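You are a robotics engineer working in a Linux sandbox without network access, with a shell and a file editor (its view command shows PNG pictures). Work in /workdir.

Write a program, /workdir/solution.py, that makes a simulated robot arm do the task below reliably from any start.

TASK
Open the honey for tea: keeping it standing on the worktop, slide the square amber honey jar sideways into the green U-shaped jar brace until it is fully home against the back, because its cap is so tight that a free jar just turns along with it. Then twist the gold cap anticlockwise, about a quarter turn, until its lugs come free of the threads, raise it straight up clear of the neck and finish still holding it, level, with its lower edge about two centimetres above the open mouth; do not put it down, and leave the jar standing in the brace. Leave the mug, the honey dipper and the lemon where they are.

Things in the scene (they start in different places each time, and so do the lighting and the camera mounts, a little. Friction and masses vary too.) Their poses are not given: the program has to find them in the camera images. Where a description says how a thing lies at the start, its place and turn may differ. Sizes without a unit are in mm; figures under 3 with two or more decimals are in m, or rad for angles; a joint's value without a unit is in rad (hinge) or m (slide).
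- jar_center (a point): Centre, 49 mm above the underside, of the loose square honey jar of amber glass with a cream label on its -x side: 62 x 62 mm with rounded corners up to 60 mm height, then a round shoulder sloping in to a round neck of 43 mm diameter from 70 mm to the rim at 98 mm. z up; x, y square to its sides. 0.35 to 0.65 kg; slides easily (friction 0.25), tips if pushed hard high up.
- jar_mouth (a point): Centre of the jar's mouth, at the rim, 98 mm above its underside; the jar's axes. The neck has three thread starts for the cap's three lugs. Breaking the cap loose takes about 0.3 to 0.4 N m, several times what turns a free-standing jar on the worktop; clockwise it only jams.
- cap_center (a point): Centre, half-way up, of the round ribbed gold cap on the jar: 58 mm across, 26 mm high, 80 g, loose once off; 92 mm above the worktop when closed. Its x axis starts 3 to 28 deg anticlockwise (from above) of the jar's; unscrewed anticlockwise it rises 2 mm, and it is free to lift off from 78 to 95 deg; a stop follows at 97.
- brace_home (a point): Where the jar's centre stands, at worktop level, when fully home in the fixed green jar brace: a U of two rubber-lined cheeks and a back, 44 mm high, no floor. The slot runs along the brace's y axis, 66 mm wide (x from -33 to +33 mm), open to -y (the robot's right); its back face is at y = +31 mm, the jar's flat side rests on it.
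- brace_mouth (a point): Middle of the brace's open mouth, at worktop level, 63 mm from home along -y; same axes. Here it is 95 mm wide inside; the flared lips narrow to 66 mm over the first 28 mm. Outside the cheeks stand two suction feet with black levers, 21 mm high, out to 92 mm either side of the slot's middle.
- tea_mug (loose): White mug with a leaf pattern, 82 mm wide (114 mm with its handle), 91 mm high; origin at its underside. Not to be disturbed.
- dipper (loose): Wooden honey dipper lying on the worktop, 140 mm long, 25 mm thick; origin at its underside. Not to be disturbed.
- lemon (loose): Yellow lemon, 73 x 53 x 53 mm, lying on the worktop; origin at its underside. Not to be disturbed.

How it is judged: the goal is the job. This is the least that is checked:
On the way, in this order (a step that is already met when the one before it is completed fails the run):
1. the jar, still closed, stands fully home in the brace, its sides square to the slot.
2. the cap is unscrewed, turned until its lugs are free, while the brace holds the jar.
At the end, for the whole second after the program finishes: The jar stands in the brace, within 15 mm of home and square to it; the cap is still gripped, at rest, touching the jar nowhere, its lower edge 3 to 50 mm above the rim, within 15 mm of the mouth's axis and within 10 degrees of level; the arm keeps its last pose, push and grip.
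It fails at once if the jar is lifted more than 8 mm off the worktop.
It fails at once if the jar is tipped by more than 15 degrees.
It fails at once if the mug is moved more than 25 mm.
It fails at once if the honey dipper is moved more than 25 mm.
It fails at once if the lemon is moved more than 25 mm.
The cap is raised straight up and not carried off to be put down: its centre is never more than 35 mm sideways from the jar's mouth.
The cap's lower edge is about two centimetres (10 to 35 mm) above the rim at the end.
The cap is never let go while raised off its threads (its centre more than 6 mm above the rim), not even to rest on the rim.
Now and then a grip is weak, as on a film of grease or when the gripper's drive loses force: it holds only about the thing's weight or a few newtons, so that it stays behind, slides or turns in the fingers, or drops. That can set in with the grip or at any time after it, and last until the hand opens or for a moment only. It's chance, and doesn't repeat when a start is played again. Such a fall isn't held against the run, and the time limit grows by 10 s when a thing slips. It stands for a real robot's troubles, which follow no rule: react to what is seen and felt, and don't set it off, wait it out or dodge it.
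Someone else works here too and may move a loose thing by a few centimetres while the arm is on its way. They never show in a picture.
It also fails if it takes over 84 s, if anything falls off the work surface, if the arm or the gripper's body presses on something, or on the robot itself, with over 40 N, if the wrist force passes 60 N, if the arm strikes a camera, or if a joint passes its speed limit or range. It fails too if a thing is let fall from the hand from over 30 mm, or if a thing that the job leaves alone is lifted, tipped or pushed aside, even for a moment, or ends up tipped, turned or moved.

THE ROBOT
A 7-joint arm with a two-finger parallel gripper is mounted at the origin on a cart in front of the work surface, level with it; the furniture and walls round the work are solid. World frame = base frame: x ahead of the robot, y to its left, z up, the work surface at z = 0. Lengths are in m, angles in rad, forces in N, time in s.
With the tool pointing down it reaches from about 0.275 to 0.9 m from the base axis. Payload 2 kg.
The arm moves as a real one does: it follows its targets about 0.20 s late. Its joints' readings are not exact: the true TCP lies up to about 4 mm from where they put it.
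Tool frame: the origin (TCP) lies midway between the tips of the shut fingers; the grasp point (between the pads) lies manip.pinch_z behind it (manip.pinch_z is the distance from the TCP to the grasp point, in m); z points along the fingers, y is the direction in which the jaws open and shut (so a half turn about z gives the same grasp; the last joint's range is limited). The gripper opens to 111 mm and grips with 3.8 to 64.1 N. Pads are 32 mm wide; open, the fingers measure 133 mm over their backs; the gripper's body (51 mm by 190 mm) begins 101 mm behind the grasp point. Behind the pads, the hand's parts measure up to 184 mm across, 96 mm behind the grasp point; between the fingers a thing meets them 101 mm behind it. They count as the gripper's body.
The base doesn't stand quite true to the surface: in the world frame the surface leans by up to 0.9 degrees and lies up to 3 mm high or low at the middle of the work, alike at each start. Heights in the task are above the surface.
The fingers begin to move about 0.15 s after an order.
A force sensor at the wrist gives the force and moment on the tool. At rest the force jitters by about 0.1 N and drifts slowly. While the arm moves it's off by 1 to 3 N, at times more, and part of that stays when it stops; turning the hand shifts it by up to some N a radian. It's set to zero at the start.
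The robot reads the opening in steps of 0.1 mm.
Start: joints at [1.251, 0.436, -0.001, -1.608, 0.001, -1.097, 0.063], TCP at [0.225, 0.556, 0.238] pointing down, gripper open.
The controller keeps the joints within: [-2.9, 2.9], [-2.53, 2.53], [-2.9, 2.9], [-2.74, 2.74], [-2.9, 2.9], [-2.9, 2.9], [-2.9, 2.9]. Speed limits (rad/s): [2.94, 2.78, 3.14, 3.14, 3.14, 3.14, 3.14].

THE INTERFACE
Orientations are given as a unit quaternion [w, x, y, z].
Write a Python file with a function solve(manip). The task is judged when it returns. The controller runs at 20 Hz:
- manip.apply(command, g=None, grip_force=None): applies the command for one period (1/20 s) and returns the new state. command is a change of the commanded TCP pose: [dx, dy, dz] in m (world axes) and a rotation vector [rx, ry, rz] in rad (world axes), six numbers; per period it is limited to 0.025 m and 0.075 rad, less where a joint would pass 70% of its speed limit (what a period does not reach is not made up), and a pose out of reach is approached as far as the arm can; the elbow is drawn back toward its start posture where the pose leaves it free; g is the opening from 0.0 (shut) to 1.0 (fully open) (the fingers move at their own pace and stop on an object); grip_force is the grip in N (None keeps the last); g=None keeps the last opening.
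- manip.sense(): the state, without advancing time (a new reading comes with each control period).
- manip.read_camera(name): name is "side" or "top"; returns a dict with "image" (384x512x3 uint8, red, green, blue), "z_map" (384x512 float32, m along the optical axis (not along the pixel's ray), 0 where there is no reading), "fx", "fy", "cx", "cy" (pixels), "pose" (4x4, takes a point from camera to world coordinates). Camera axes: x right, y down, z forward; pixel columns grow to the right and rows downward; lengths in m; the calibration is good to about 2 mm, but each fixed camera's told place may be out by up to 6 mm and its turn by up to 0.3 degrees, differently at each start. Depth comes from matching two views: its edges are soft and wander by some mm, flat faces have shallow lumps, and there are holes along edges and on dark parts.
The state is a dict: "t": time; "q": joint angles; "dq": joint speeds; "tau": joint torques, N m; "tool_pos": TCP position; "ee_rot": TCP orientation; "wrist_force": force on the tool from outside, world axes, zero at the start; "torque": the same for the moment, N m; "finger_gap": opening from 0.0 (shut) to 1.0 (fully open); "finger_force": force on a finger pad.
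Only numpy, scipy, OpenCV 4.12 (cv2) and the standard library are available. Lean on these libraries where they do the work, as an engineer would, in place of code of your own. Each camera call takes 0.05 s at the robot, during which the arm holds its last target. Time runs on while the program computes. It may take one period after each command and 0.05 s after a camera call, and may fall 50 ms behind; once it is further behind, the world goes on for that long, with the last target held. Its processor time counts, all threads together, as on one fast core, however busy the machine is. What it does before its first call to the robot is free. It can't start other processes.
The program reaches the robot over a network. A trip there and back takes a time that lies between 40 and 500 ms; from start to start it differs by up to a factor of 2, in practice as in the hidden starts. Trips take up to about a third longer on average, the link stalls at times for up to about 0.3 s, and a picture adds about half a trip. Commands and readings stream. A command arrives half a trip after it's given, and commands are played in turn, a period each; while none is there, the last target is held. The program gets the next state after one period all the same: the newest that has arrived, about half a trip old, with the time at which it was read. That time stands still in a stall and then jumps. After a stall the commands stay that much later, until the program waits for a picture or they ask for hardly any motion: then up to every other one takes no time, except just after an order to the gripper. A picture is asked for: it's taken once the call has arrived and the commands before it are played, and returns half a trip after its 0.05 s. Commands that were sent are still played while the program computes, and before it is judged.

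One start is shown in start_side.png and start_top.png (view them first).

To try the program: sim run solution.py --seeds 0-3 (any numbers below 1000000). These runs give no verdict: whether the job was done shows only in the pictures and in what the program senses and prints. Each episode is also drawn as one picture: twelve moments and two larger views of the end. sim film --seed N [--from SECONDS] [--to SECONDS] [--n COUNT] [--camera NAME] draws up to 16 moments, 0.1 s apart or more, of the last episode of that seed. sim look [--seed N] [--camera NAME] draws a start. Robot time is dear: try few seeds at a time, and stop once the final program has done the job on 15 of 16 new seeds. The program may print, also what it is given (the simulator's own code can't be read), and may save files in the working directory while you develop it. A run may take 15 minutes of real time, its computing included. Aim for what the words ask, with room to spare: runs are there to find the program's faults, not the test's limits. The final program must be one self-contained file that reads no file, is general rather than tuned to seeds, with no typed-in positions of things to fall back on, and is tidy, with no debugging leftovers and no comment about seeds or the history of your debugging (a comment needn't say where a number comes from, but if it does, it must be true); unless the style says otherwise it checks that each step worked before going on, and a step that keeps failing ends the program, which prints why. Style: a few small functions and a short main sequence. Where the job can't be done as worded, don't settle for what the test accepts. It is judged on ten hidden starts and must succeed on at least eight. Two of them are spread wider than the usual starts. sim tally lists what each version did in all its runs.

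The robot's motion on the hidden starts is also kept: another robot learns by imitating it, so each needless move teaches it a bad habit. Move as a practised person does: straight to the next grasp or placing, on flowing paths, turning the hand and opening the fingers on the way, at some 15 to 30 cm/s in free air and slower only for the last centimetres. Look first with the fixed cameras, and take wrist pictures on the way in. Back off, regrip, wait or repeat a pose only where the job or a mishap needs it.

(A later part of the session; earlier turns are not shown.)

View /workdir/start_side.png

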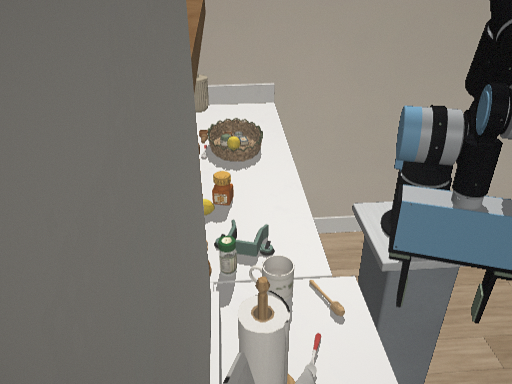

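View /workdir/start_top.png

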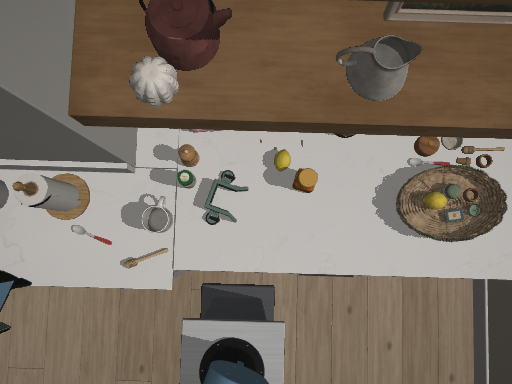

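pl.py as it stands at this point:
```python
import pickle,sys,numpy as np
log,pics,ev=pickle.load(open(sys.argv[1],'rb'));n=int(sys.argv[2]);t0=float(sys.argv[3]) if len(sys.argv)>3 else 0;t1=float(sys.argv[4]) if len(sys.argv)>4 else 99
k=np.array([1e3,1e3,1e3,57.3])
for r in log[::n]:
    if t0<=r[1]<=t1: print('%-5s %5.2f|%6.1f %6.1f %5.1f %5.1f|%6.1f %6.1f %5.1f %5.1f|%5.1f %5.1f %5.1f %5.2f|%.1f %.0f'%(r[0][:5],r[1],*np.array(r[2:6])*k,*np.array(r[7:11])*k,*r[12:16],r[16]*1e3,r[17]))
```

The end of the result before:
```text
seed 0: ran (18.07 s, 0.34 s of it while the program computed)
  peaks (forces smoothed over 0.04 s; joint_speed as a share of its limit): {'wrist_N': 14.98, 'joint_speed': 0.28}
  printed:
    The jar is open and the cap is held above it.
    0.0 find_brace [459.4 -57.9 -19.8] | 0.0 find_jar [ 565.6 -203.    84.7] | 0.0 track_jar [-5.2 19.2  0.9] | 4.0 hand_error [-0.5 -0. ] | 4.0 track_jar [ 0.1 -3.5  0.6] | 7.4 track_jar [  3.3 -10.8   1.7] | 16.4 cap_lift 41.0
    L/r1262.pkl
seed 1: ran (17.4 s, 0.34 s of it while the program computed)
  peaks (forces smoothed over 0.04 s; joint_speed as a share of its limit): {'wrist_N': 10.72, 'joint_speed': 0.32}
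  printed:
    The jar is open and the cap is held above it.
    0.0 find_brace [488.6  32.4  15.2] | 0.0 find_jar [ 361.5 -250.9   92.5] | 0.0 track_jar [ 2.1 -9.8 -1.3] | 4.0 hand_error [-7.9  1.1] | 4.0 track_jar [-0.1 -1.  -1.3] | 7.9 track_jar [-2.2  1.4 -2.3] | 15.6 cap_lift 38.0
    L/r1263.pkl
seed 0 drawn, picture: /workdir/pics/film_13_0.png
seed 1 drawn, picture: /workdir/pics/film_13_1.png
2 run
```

```bash
cd /workdir; python pl.py L/r1262.pkl 2 4; echo;  python pl.py L/r1263.pkl 2 8
```

View /workdir/pics/film_13_0.png

```text
take_  4.01| 565.6 -203.0 150.0   1.1| 554.5 -183.9 154.5   2.7|  0.8  -1.4  -0.1 -0.09|111.0 0
take_  4.44| 565.6 -203.0 148.9   1.1| 565.6 -201.1 151.6   1.2|  0.7  -1.1  -0.2 -0.09|111.0 0
take_  4.54| 565.8 -203.0 143.4   1.1| 565.8 -201.4 151.4   1.2|  0.7  -1.1   0.0 -0.09|111.0 0
take_  4.64| 566.0 -203.0 133.4   1.1| 566.0 -201.6 150.9   1.2|  0.6  -1.1   0.2 -0.08|111.0 0
take_  4.73| 566.1 -203.0 122.6   1.1| 567.0 -202.0 148.8   1.2|  0.7  -1.1   0.9 -0.08|111.0 0
take_  4.84| 566.1 -203.0 112.5   1.1| 566.9 -202.3 142.3   1.2|  0.7  -1.1   0.6 -0.09|111.0 0
take_  4.94| 566.1 -203.0 102.9   1.1| 566.5 -202.5 133.0   1.1|  0.6  -1.0   0.6 -0.08|111.0 0
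take_  5.04| 566.1 -203.0  95.6   1.1| 566.1 -202.6 122.5   1.1|  0.7  -1.0  -0.1 -0.08|111.0 0
take_  5.13| 566.1 -203.0  92.5   1.1| 566.0 -202.6 113.2   1.1|  0.8  -1.0  -0.7 -0.08|111.0 0
take_  5.24| 566.1 -203.0  92.0   1.1| 565.9 -202.6 103.6   1.1|  0.7  -1.0  -0.1 -0.09|111.0 0
take_  5.33| 566.1 -203.0  92.0   1.1| 565.8 -202.5  97.7   1.1|  0.7  -1.0  -0.7 -0.08|111.0 0
take_  5.44| 566.1 -203.0  92.0   1.1| 565.9 -202.6  94.3   1.1|  0.7  -1.1   0.0 -0.08|111.0 0
take_  5.54| 566.1 -203.0  92.0   1.1| 566.2 -202.6  93.2   1.1|  0.7  -1.1   0.2 -0.09|106.3 0
take_  5.63| 566.1 -203.0  92.0   1.1| 566.1 -202.5  92.4   1.1|  0.0   0.0  -0.1 -0.01|84.2 0
take_  5.74| 566.1 -203.0  92.0   1.1| 566.2 -202.7  92.3   1.1|  0.2   0.1  -0.2  0.01|57.8 55
take_  5.83| 566.1 -203.0  92.0   1.1| 566.2 -202.6  92.4   1.1|  0.5  -0.4  -2.9 -0.00|57.7 55
line_  5.93| 566.0 -203.0  92.0   1.1| 566.1 -202.4  92.4   1.1|  0.4  -0.4  -3.6 -0.01|57.7 55
line_  6.03| 564.6 -203.0  91.9   1.1| 566.1 -202.4  92.4   1.1|  0.4  -0.2  -4.1 -0.01|57.7 55
line_  6.12| 559.6 -203.2  91.8   0.8| 566.1 -202.4  92.5   1.1|  0.4  -0.1  -4.4 -0.01|57.7 55
line_  6.22| 549.2 -203.4  91.7   0.3| 565.9 -202.4  92.4   1.1|  0.8   0.1  -4.1 -0.02|57.7 55
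line_  6.34| 534.1 -203.5  91.6  -0.5| 563.8 -202.5  92.4   1.0|  1.5   0.5  -1.9 -0.02|57.7 55
line_  6.43| 516.6 -203.2  91.6  -1.5| 559.0 -202.8  92.5   0.7|  1.8   0.3  -1.1 -0.02|57.7 55
line_  6.54| 498.7 -202.2  91.6  -2.7| 549.0 -202.7  92.5   0.3|  2.7   0.3   1.6 -0.02|57.7 55
line_  6.63| 480.9 -200.2  91.6  -4.0| 536.1 -202.5  92.6  -0.4|  2.1   0.3   0.8 -0.02|57.7 55
line_  6.74| 463.4 -196.7  91.6  -5.5| 517.9 -202.4  92.8  -1.4|  1.6   0.2   0.8 -0.02|57.7 55
line_  6.84| 447.5 -190.4  91.6  -7.4| 500.5 -201.5  92.9  -2.6|  1.7  -0.0   1.0 -0.02|57.7 55
line_  6.94| 434.9 -181.6  91.6  -9.5| 483.0 -200.0  93.1  -4.0|  1.8  -0.3   1.6 -0.03|57.7 55
line_  7.04| 427.0 -172.3  91.6 -11.4| 465.8 -196.9  93.2  -5.6|  1.6  -0.8   2.3 -0.02|57.7 55
line_  7.13| 423.6 -165.4  91.7 -12.7| 451.5 -191.6  93.4  -7.3|  1.3  -1.1   2.8 -0.03|57.7 55
line_  7.22| 422.7 -162.1  91.7 -13.2| 439.8 -184.3  93.5  -9.1|  1.0  -1.5   1.9 -0.02|57.7 55
line_  7.34| 422.7 -161.4  91.8 -13.3| 430.0 -174.3  93.7 -11.0|  0.7  -1.7   2.3 -0.02|57.7 55
push_  7.72| 422.7 -161.3  91.8 -13.3| 424.7 -163.1  93.7 -13.3|  1.8  -2.8   8.1  0.01|57.7 55
push_  7.83| 423.3 -160.0  92.0 -13.3| 424.6 -163.0  93.7 -13.4|  2.3  -2.2   8.0  0.02|57.7 55
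push_  7.92| 424.9 -156.1  92.2 -13.3| 424.6 -163.0  93.7 -13.5|  2.2  -2.6   7.7  0.01|57.7 55
push_  8.02| 427.2 -150.0  92.4 -13.3| 424.5 -162.8  93.7 -13.5|  1.4  -3.5   7.1 -0.01|57.8 55
push_  8.11| 429.6 -143.4  92.6 -13.3| 424.4 -161.8  93.7 -13.6| -0.4  -4.1   7.5 -0.02|57.8 55
push_  8.22| 431.9 -137.2  92.8 -13.3| 425.2 -158.3  93.7 -13.7| -1.2  -3.9   7.0 -0.02|57.8 55
push_  8.32| 433.8 -132.0  93.0 -13.3| 427.0 -152.2  93.8 -13.7| -1.2  -3.3   5.9 -0.02|57.8 55
push_  8.43| 435.3 -127.8  93.1 -13.3| 429.2 -145.8  93.8 -13.6| -0.9  -2.8   4.4 -0.01|57.8 55
push_  8.53| 436.7 -124.1  93.2 -13.3| 431.4 -139.2  93.8 -13.5| -0.9  -3.0   4.5 -0.02|57.8 55
push_  8.62| 438.1 -120.3  93.3 -13.3| 433.4 -133.3  93.8 -13.4| -0.9  -3.1   4.7 -0.02|57.8 55
push_  8.70| 439.4 -116.6  93.4 -13.3| 434.6 -129.7  93.8 -13.4| -0.8  -2.8   4.2 -0.01|57.8 55
push_  8.82| 440.9 -112.6  93.5 -13.3| 436.2 -124.5  93.9 -13.4| -0.8  -3.0   4.0 -0.02|57.8 55
push_  8.92| 442.7 -107.8  93.6 -13.3| 437.3 -120.9  93.9 -13.4| -0.9  -3.2   5.2 -0.02|57.8 55
push_  9.03| 444.8 -101.8  93.7 -13.3| 438.7 -116.6  93.9 -13.4| -0.9  -2.9   4.0 -0.02|57.7 55
push_  9.12| 447.2  -95.3  93.8 -13.3| 440.2 -112.6  93.9 -13.4| -0.7  -2.3   1.6 -0.02|57.7 55
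push_  9.22| 449.6  -88.7  93.8 -13.3| 442.2 -106.9  94.1 -13.4| -0.3  -1.2  -3.2 -0.02|57.7 55
push_  9.31| 452.0  -82.1  93.7 -13.3| 443.9 -101.8  94.2 -13.4|  0.0  -0.3  -6.8 -0.02|57.7 55
push_  9.43| 454.3  -75.5  93.5 -13.3| 446.9  -94.3  94.6 -13.3| -0.0  -0.2  -5.9 -0.03|57.7 55
push_  9.53| 456.6  -69.2  93.4 -13.3| 449.6  -88.1  94.6 -13.3|  0.1  -0.2  -6.7 -0.02|57.7 55
push_  9.60| 458.3  -64.6  93.2 -13.3| 451.4  -83.3  94.5 -13.3|  0.0  -0.2  -5.7 -0.03|57.7 55
push_  9.72| 459.1  -62.3  93.1 -13.3| 453.8  -76.7  94.2 -13.3| -0.1  -0.5  -5.3 -0.03|57.7 55
push_  9.82| 459.4  -61.5  92.9 -13.3| 455.9  -71.7  94.2 -13.3| -0.1  -0.7  -4.4 -0.02|57.7 55
push_  9.93| 459.6  -60.8  92.9 -13.3| 457.9  -66.6  94.1 -13.3| -0.3  -1.0  -2.2 -0.02|57.7 55
push_ 10.03| 459.9  -60.2  92.8 -13.3| 459.1  -63.6  94.1 -13.3| -0.5  -1.5  -0.7 -0.01|57.7 55
push_ 10.12| 460.1  -59.5  92.8 -13.3| 459.7  -62.2  94.0 -13.3| -0.7  -2.1   1.7 -0.02|57.7 55
push_ 10.22| 460.4  -58.8  92.9 -13.3| 459.9  -61.6  94.0 -13.4| -1.4  -2.9   5.1 -0.01|57.8 55
push_ 10.32| 460.6  -58.2  93.0 -13.3| 460.2  -61.1  93.9 -13.4| -1.9  -3.7   8.4 -0.01|57.8 55
push_ 10.43| 460.8  -57.5  93.3 -13.3| 460.4  -60.7  93.9 -13.4| -2.4  -4.1  10.4 -0.01|57.8 55
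push_ 10.53| 461.1  -56.9  93.6 -13.3| 460.7  -60.2  93.8 -13.4| -2.7  -4.6  12.1 -0.01|57.8 55
push_ 10.62| 461.0  -56.8  93.9 -13.3| 460.9  -60.0  93.8 -13.4| -3.2  -6.4  13.7  0.00|57.8 55
push_ 10.72| 460.2  -58.9  94.3 -13.3| 461.1  -59.7  93.9 -13.4| -2.5  -7.9  10.6  0.06|57.8 55
push_ 10.81| 460.0  -59.7  94.5 -13.3| 461.4  -59.4  94.1 -13.4| -2.1  -9.3   7.9  0.11|57.8 55
unscr 10.93| 460.0  -60.1  94.7 -13.1| 461.7  -59.0  94.4 -13.3| -1.6  -9.7   2.6  0.12|57.8 55
unscr 11.01| 460.0  -60.4  94.8 -11.7| 461.6  -59.0  94.5 -13.3| -0.7  -5.4   1.0  0.06|57.8 55
unscr 11.12| 460.0  -60.5  94.8  -8.5| 461.4  -59.0  94.6 -13.3|  0.3  -3.2  -2.4 -0.01|57.8 55
unscr 11.22| 460.0  -60.5  94.9  -3.7| 461.0  -58.9  94.7 -12.9|  1.0  -1.4  -3.7 -0.05|57.7 55
unscr 11.30| 460.1  -60.5  94.9   1.8| 460.5  -58.7  94.8 -12.0|  0.4  -0.6  -4.4 -0.07|57.7 55
unscr 11.42| 460.1  -60.5  94.9   7.3| 459.8  -58.9  94.9  -9.1|  0.6  -1.3  -5.0 -0.09|57.7 55
unscr 11.52| 460.1  -60.5  94.9  12.8| 459.6  -59.1  95.0  -5.2|  0.6  -1.5  -4.7 -0.09|57.7 55
unscr 11.62| 460.2  -60.5  94.9  18.3| 459.4  -59.2  95.1  -0.0| -0.6  -1.2  -3.6 -0.10|57.7 55
unscr 11.72| 460.2  -60.4  95.0  23.8| 459.3  -59.3  95.1   5.2| -1.0  -0.1  -3.2 -0.09|57.7 55
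unscr 11.82| 460.2  -60.4  95.0  29.3| 459.3  -59.3  95.1  10.5| -1.5   0.1  -2.6 -0.07|57.7 55
unscr 11.92| 460.2  -60.3  95.1  34.8| 459.3  -59.4  95.1  15.5| -1.0  -0.1  -4.5 -0.03|57.7 55
unscr 12.03| 460.2  -60.3  95.1  40.3| 459.3  -59.4  95.2  21.5| -1.1   0.7  -4.1 -0.02|57.7 55
unscr 12.12| 460.2  -60.2  95.1  45.7| 459.5  -59.3  95.3  27.0| -0.9   0.9  -3.9 -0.01|57.7 55
unscr 12.22| 460.2  -60.0  95.1  50.2| 459.7  -59.2  95.3  32.5| -0.8   1.1  -3.4  0.01|57.7 55
unscr 12.31| 460.2  -59.9  95.1  53.6| 459.8  -59.2  95.4  37.0| -0.5   1.3  -3.3  0.03|57.7 55
unscr 12.41| 460.2  -59.8  95.0  55.8| 460.2  -59.2  95.6  42.4| -0.6   0.9  -2.2  0.04|57.7 55
unscr 12.53| 460.2  -59.7  95.0  57.6| 460.2  -59.3  95.7  47.8| -1.0   0.7   0.5  0.05|57.7 55
unscr 12.62| 460.2  -59.6  95.0  59.4| 460.0  -59.3  95.7  51.5| -0.8   0.9   2.7  0.06|57.7 55
unscr 12.72| 460.2  -59.4  95.1  61.2| 459.9  -59.2  95.7  54.1| -0.8   1.0   2.6  0.06|57.7 55
unscr 12.82| 460.2  -59.3  95.1  63.0| 459.8  -59.1  95.9  56.6| -1.0   1.0   1.4  0.06|57.7 55
unscr 12.92| 460.2  -59.2  95.1  64.8| 459.7  -59.0  96.1  58.4| -1.2   0.9   0.1  0.07|57.7 55
unscr 13.01| 460.1  -59.1  95.2  66.6| 459.6  -58.9  96.4  60.2| -1.4   0.9  -0.3  0.07|57.7 55
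unscr 13.12| 460.1  -59.0  95.2  68.4| 459.5  -58.8  96.5  62.2| -1.6   0.9  -0.3  0.07|57.7 55
unscr 13.22| 460.1  -58.9  95.2  70.2| 459.4  -58.7  96.4  64.0| -1.8   0.8  -0.3  0.07|57.7 55
unscr 13.32| 460.1  -58.8  95.2  72.0| 459.2  -58.6  96.4  66.0| -2.2  -0.0  -0.5  0.05|57.7 55
unscr 13.40| 460.0  -58.7  95.2  73.8| 458.9  -58.8  96.4  67.3| -2.9  -0.9  -0.3  0.01|57.7 55
unscr 13.53| 459.9  -58.7  95.2  75.6| 458.3  -58.8  96.3  69.5| -4.0  -0.9  -0.1 -0.11|57.7 55
unscr 13.62| 459.8  -58.7  95.3  77.4| 458.1  -58.8  96.3  71.2| -3.8  -1.6  -0.0 -0.56|57.7 55
unscr 13.72| 459.7  -58.7  95.3  76.8| 457.9  -58.8  96.3  72.6| -3.7  -1.9  -0.0 -1.05|57.8 55
unscr 13.81| 459.5  -58.7  95.3  73.9| 457.8  -58.8  96.3  74.0| -3.7  -2.4   0.4 -1.71|57.8 55
unscr 13.93| 459.4  -58.7  95.3  69.6| 457.9  -58.5  96.2  75.7| -3.7  -0.7  -2.4 -1.53|57.8 55
unscr 14.01| 459.2  -58.7  95.2  65.1| 458.1  -58.3  96.1  75.9| -4.9   0.4   0.6 -1.32|57.8 55
unscr 14.12| 459.1  -58.6  95.2  60.6| 458.5  -58.3  96.0  74.3| -4.3   1.2   0.1 -0.56|57.7 55
unscr 14.21| 458.9  -58.5  95.2  57.3| 459.1  -58.6  96.0  71.6| -3.4  -1.7  -0.2 -0.08|57.7 55
unscr 14.32| 458.8  -58.5  95.2  56.2| 459.2  -58.6  96.1  67.4| -3.0  -0.5   0.6  0.04|57.7 55
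raise 14.43| 458.7  -58.5  95.4  56.2| 459.4  -58.0  96.2  63.0| -2.4  -1.0  -0.3  0.09|57.7 55
raise 14.53| 458.6  -58.5  97.5  56.2| 459.5  -57.9  96.2  59.9| -2.0  -1.3   0.1  0.08|57.7 55
raise 14.61| 458.6  -58.5  99.8  56.2| 459.4  -57.7  96.2  58.2| -2.0  -1.6  -0.0  0.07|57.7 55
raise 14.72| 458.5  -58.6 100.2  56.2| 459.4  -57.6  96.4  57.0| -1.9  -1.2  -0.8  0.07|57.7 55
raise 14.80| 458.4  -58.6 100.2  56.2| 459.3  -57.9  96.8  56.6| -1.4  -0.8  -0.8  0.07|57.7 55
raise 14.93| 458.4  -58.6 100.2  56.2| 459.3  -58.0  98.7  56.3| -0.7   0.6  -0.8  0.07|57.7 55
raise 15.02| 458.4  -58.6 100.2  56.2| 459.3  -58.1 100.1  56.2| -0.7   0.7  -0.6  0.07|57.7 55
raise 15.12| 458.4  -58.6 100.2  56.2| 459.1  -58.2 100.8  56.2| -0.7   0.7  -0.4  0.07|57.7 55
raise 15.22| 458.4  -58.6 100.3  56.2| 458.9  -58.2 101.0  56.2| -0.8   0.7  -0.3  0.08|57.7 55
raise 15.32| 458.3  -58.6 101.5  56.2| 458.9  -58.2 101.3  56.2| -0.7   0.7  -0.5  0.07|57.7 55
raise 15.43| 458.3  -58.6 105.2  56.2| 458.9  -58.2 101.5  56.2| -0.7   0.7  -0.4  0.07|57.7 55
raise 15.53| 458.3  -58.6 110.7  56.2| 458.8  -58.2 101.7  56.2| -0.7   0.7  -0.7  0.07|57.7 55
raise 15.62| 458.3  -58.6 116.7  56.2| 458.4  -58.2 102.1  56.2| -0.7   0.7  -0.8  0.07|57.7 55
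raise 15.71| 458.3  -58.6 122.7  56.2| 457.9  -58.1 103.6  56.1| -0.5   0.3  -0.6  0.07|57.7 55
raise 15.82| 458.3  -58.6 128.0  56.2| 458.1  -58.2 108.9  56.1| -0.7   0.6  -0.8  0.08|57.7 55
raise 15.93| 458.3  -58.5 131.2  56.2| 458.5  -58.1 115.2  56.2| -0.7   0.8  -1.2  0.07|57.7 55
raise 16.02| 458.3  -58.5 132.2  56.2| 458.8  -58.1 120.9  56.2| -0.7   0.7  -0.4  0.07|57.7 55
raise 16.12| 458.3  -58.5 132.2  56.2| 458.9  -58.1 126.3  56.2| -0.7   0.7  -0.1  0.07|57.7 55
raise 16.22| 458.3  -58.5 132.2  56.2| 458.9  -58.2 130.1  56.2| -0.7   0.7  -0.3  0.08|57.7 55
raise 16.32| 458.3  -58.5 132.2  56.2| 458.8  -58.1 131.9  56.2| -0.7   0.7  -0.3  0.07|57.7 55
raise 16.68| 458.3  -58.5 132.2  56.2| 458.5  -58.1 133.0  56.2| -0.7   0.7  -0.7  0.07|57.7 55

push_  8.32| 525.3  -74.8  91.7   4.6| 525.4  -74.8  92.3   4.5| -1.2  -3.3   5.2  0.02|57.5 55
push_  8.40| 524.8  -73.5  91.8   4.6| 525.5  -74.7  92.3   4.6| -1.2  -3.3   5.5  0.03|57.5 55
push_  8.51| 523.6  -69.4  92.0   4.6| 525.6  -74.6  92.3   4.6| -1.2  -3.4   5.7  0.02|57.5 55
push_  8.59| 521.9  -63.1  92.1   4.6| 525.6  -74.5  92.3   4.6| -1.5  -3.7   6.6  0.03|57.5 55
push_  8.72| 519.9  -56.4  92.3   4.6| 525.7  -73.8  92.3   4.5|  0.1  -3.9   5.9  0.03|57.5 55
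push_  8.81| 518.2  -50.0  92.4   4.6| 525.4  -71.4  92.4   4.4|  0.9  -3.8   4.6  0.02|57.5 55
push_  8.91| 516.7  -44.7  92.5   4.6| 523.9  -66.3  92.4   4.5|  1.3  -2.9   2.5  0.01|57.5 55
push_  9.01| 515.5  -40.4  92.5   4.6| 521.7  -60.2  92.5   4.5|  1.1  -2.2   0.3  0.01|57.5 55
push_  9.12| 514.5  -36.5  92.5   4.6| 519.1  -53.0  92.6   4.6|  0.8  -1.3  -1.2  0.00|57.5 55
push_  9.22| 513.5  -32.7  92.5   4.6| 517.3  -46.9  92.6   4.6|  0.6  -0.7  -3.0  0.01|57.5 55
push_  9.32| 512.4  -28.8  92.4   4.6| 515.9  -41.7  92.8   4.6|  0.5  -0.5  -4.4  0.00|57.5 55
push_  9.38| 511.3  -24.7  92.3   4.6| 515.3  -39.4  92.8   4.6|  0.5  -0.5  -5.1  0.00|57.5 55
push_  9.51| 510.0  -19.8  92.2   4.6| 514.0  -34.8  92.9   4.6|  0.4  -0.4  -5.6  0.01|57.5 55
push_  9.60| 508.3  -13.6  92.1   4.6| 513.1  -31.5  92.9   4.6|  0.3  -0.4  -5.4  0.01|57.5 55
push_  9.72| 506.5   -6.9  91.9   4.6| 512.0  -26.9  93.0   4.6|  0.4  -0.4  -5.3  0.01|57.5 55
push_  9.82| 504.6   -0.2  91.8   4.6| 511.0  -22.5  92.9   4.6|  0.5  -0.7  -4.5  0.01|57.5 55
push_  9.90| 502.8    6.6  91.7   4.6| 509.9  -18.0  92.9   4.5|  0.5  -0.8  -4.4  0.00|57.5 55
push_ 10.03| 501.0   13.3  91.6   4.6| 508.0  -10.2  92.9   4.6|  0.6  -1.1  -2.6  0.01|57.5 55
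push_ 10.12| 499.2   19.8  91.6   4.6| 506.3   -3.6  92.9   4.6|  0.7  -1.6  -0.5  0.01|57.5 55
push_ 10.19| 497.9   24.6  91.6   4.6| 505.2    0.9  92.9   4.6|  0.8  -2.0   1.0  0.01|57.5 55
push_ 10.32| 497.3   26.9  91.6   4.6| 503.2    9.1  92.9   4.6|  0.9  -2.9   3.3  0.03|57.5 55
push_ 10.42| 497.0   27.7  91.7   4.6| 501.5   15.5  92.9   4.6|  1.0  -3.5   5.2  0.02|57.5 55
push_ 10.50| 496.8   28.4  91.8   4.6| 500.2   20.3  92.9   4.6|  1.1  -3.7   6.4  0.03|57.5 55
push_ 10.62| 496.6   29.1  92.0   4.6| 499.0   25.0  93.0   4.7|  1.1  -3.6   5.9  0.02|57.5 55
push_ 10.72| 496.6   29.1  92.1   4.6| 498.9   26.3  93.2   4.8|  2.5  -8.2   5.4  0.12|57.5 55
push_ 10.82| 497.3   26.5  92.3   4.7| 498.9   26.8  93.3   4.7|  3.4  -9.0   3.6  0.12|57.5 55
push_ 10.91| 497.7   25.4  92.3   4.7| 498.8   27.0  93.3   4.7|  4.0 -10.9   2.8  0.11|57.5 55
unscr 11.03| 497.8   25.0  92.4   5.0| 498.8   27.1  93.5   4.7|  4.1 -11.7   1.4  0.10|57.5 55
unscr 11.11| 497.9   24.5  92.4   6.3| 498.8   27.0  93.4   4.8|  3.3  -8.8   0.6  0.06|57.5 55
unscr 11.22| 498.1   24.2  92.5   9.6| 498.9   26.7  93.2   4.8|  2.7  -4.9   1.2  0.03|57.5 55
unscr 11.32| 498.1   24.2  92.6  14.4| 498.9   26.5  93.1   5.0|  2.6  -3.9   2.1  0.00|57.5 55
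unscr 11.42| 498.2   24.1  92.7  19.9| 498.6   26.3  93.1   6.0|  1.7  -2.0   1.1 -0.01|57.5 55
unscr 11.52| 498.2   24.1  92.9  25.4| 498.1   26.1  93.1   8.4|  0.5  -0.6   3.1 -0.03|57.5 55
unscr 11.61| 498.2   24.2  93.1  30.9| 497.8   26.1  93.1  11.7|  0.1   0.3   3.2 -0.03|57.5 55
unscr 11.72| 498.2   24.2  93.3  36.4| 497.4   26.1  93.3  16.8| -0.0   0.7   2.9 -0.01|57.5 55
unscr 11.82| 498.2   24.4  93.4  41.9| 497.2   26.0  93.4  22.4| -0.2   0.7   2.9 -0.01|57.5 55
unscr 11.90| 498.2   24.5  93.6  47.4| 497.3   25.9  93.5  26.4| -0.1   0.6   2.9  0.00|57.5 55
unscr 12.03| 498.2   24.6  93.8  52.9| 497.2   25.9  93.8  33.2| -0.1   0.5   1.8  0.02|57.5 55
unscr 12.11| 498.2   24.7  93.9  58.4| 497.3   25.9  93.9  37.8| -0.0   0.3   1.0  0.03|57.5 55
unscr 12.22| 498.2   24.7  94.1  63.7| 497.4   26.0  94.1  44.2|  0.2   0.3   2.7  0.04|57.5 55
unscr 12.31| 498.2   24.8  94.2  68.3| 497.5   26.1  94.3  48.8|  0.4   0.2   2.3  0.04|57.5 55
unscr 12.43| 498.2   24.9  94.3  71.6| 497.5   26.2  94.5  55.2|  0.4   0.1   2.1  0.05|57.5 55
unscr 12.52| 498.2   25.0  94.3  73.9| 497.4   26.3  94.6  60.0|  0.4   0.1   2.2  0.04|57.5 55
unscr 12.62| 498.2   25.1  94.3  75.7| 497.4   26.4  94.7  64.9| -0.3   1.0   1.0  0.02|57.5 55
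unscr 12.72| 498.2   25.2  94.3  77.5| 496.9   26.2  94.7  68.7| -1.5  -2.6   1.7 -0.18|57.5 55
unscr 12.81| 498.1   25.2  94.4  79.3| 496.2   25.2  94.7  71.4| -2.1  -4.1   1.6 -0.25|57.5 55
unscr 12.92| 498.0   25.1  94.4  80.1| 496.0   25.0  94.7  73.7| -1.9  -4.4   1.8 -1.02|57.5 55
unscr 13.02| 497.9   25.0  94.4  78.4| 496.0   24.9  94.7  75.5| -1.8  -4.6   1.6 -1.87|57.5 55
unscr 13.12| 497.8   24.9  94.4  74.6| 495.9   25.1  94.6  77.3| -1.5   0.6  -1.3 -1.83|57.5 55
unscr 13.21| 497.7   25.0  94.4  70.1| 495.7   25.6  94.6  78.5| -1.3  -1.7  -1.2 -2.13|57.5 55
unscr 13.32| 497.6   25.1  94.3  65.6| 496.3   26.2  95.0  78.3| -1.4   2.1  -7.1 -1.03|57.5 55
unscr 13.42| 497.5   25.3  94.2  61.2| 496.7   25.8  95.3  76.2| -2.6   2.0  -3.3 -0.46|57.5 55
unscr 13.51| 497.4   25.4  94.1  58.5| 497.1   25.5  95.4  73.1| -2.7  -0.6   0.1 -0.11|57.5 55
unscr 13.58| 497.3   25.4  94.1  57.9| 497.4   25.2  95.5  70.2| -2.6  -1.5  -0.5  0.00|57.5 55
raise 13.72| 497.2   25.4  95.0  57.9| 497.7   25.7  95.5  64.7| -1.4  -1.4  -0.9  0.05|57.5 55
raise 13.82| 497.2   25.4  97.7  57.9| 497.6   26.0  95.3  61.5| -1.5  -1.3  -1.1  0.05|57.5 55
raise 13.91| 497.1   25.3  99.0  57.9| 497.4   26.4  95.2  59.8| -1.6  -1.2  -0.8  0.05|57.5 55
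raise 14.03| 497.1   25.3  99.1  57.9| 497.4   26.4  95.6  58.7| -1.1  -0.7  -0.9  0.05|57.5 55
raise 14.10| 497.1   25.3  99.1  57.9| 497.5   26.2  96.3  58.3| -0.6  -0.4  -0.7  0.05|57.5 55
raise 14.22| 497.1   25.3  99.1  57.9| 497.7   25.7  98.0  58.0| -0.4  -0.3  -0.6  0.05|57.5 55
raise 14.31| 497.1   25.3  99.1  57.9| 497.7   25.6  99.2  57.9| -0.3  -0.3  -0.6  0.06|57.5 55
raise 14.43| 497.1   25.3  99.1  57.9| 497.7   25.7  99.7  57.9| -0.1  -0.2  -0.8  0.06|57.5 55
raise 14.53| 497.1   25.3  99.5  57.9| 497.6   25.7 100.0  57.9| -0.0  -0.1  -0.8  0.05|57.5 55
raise 14.62| 497.1   25.3 101.9  57.9| 497.6   25.7 100.3  57.9| -0.1  -0.1  -0.8  0.06|57.5 55
raise 14.72| 497.1   25.3 106.7  57.9| 497.6   25.8 100.5  57.9| -0.2  -0.2  -0.6  0.06|57.5 55
raise 14.81| 497.1   25.3 112.6  57.9| 497.6   25.8 100.7  57.9|  0.1  -0.0  -0.9  0.06|57.5 55
raise 14.89| 497.1   25.3 118.6  57.9| 497.3   25.7 101.1  57.9|  0.2  -0.0  -0.8  0.06|57.5 55
raise 15.02| 497.1   25.3 124.4  57.9| 496.7   25.6 103.9  57.9|  0.1  -0.1  -0.9  0.05|57.5 55
raise 15.12| 497.1   25.3 128.8  57.9| 496.9   25.6 109.2  57.9|  0.1  -0.0  -0.7  0.05|57.5 55
raise 15.22| 497.1   25.3 130.8  57.9| 497.4   25.7 116.2  57.9|  0.2  -0.0  -1.2  0.05|57.5 55
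raise 15.30| 497.1   25.3 131.1  57.9| 497.6   25.7 120.8  57.9|  0.2  -0.0  -0.9  0.05|57.5 55
raise 15.42| 497.1   25.3 131.1  57.9| 497.7   25.7 126.7  57.9|  0.2  -0.0   0.0  0.05|57.5 55
raise 15.52| 497.1   25.3 131.1  57.9| 497.6   25.8 129.8  57.9|  0.2  -0.0  -0.4  0.05|57.5 55
raise 15.62| 497.1   25.3 131.1  57.9| 497.5   25.7 131.1  57.9|  0.1  -0.0  -0.7  0.06|57.5 55
```

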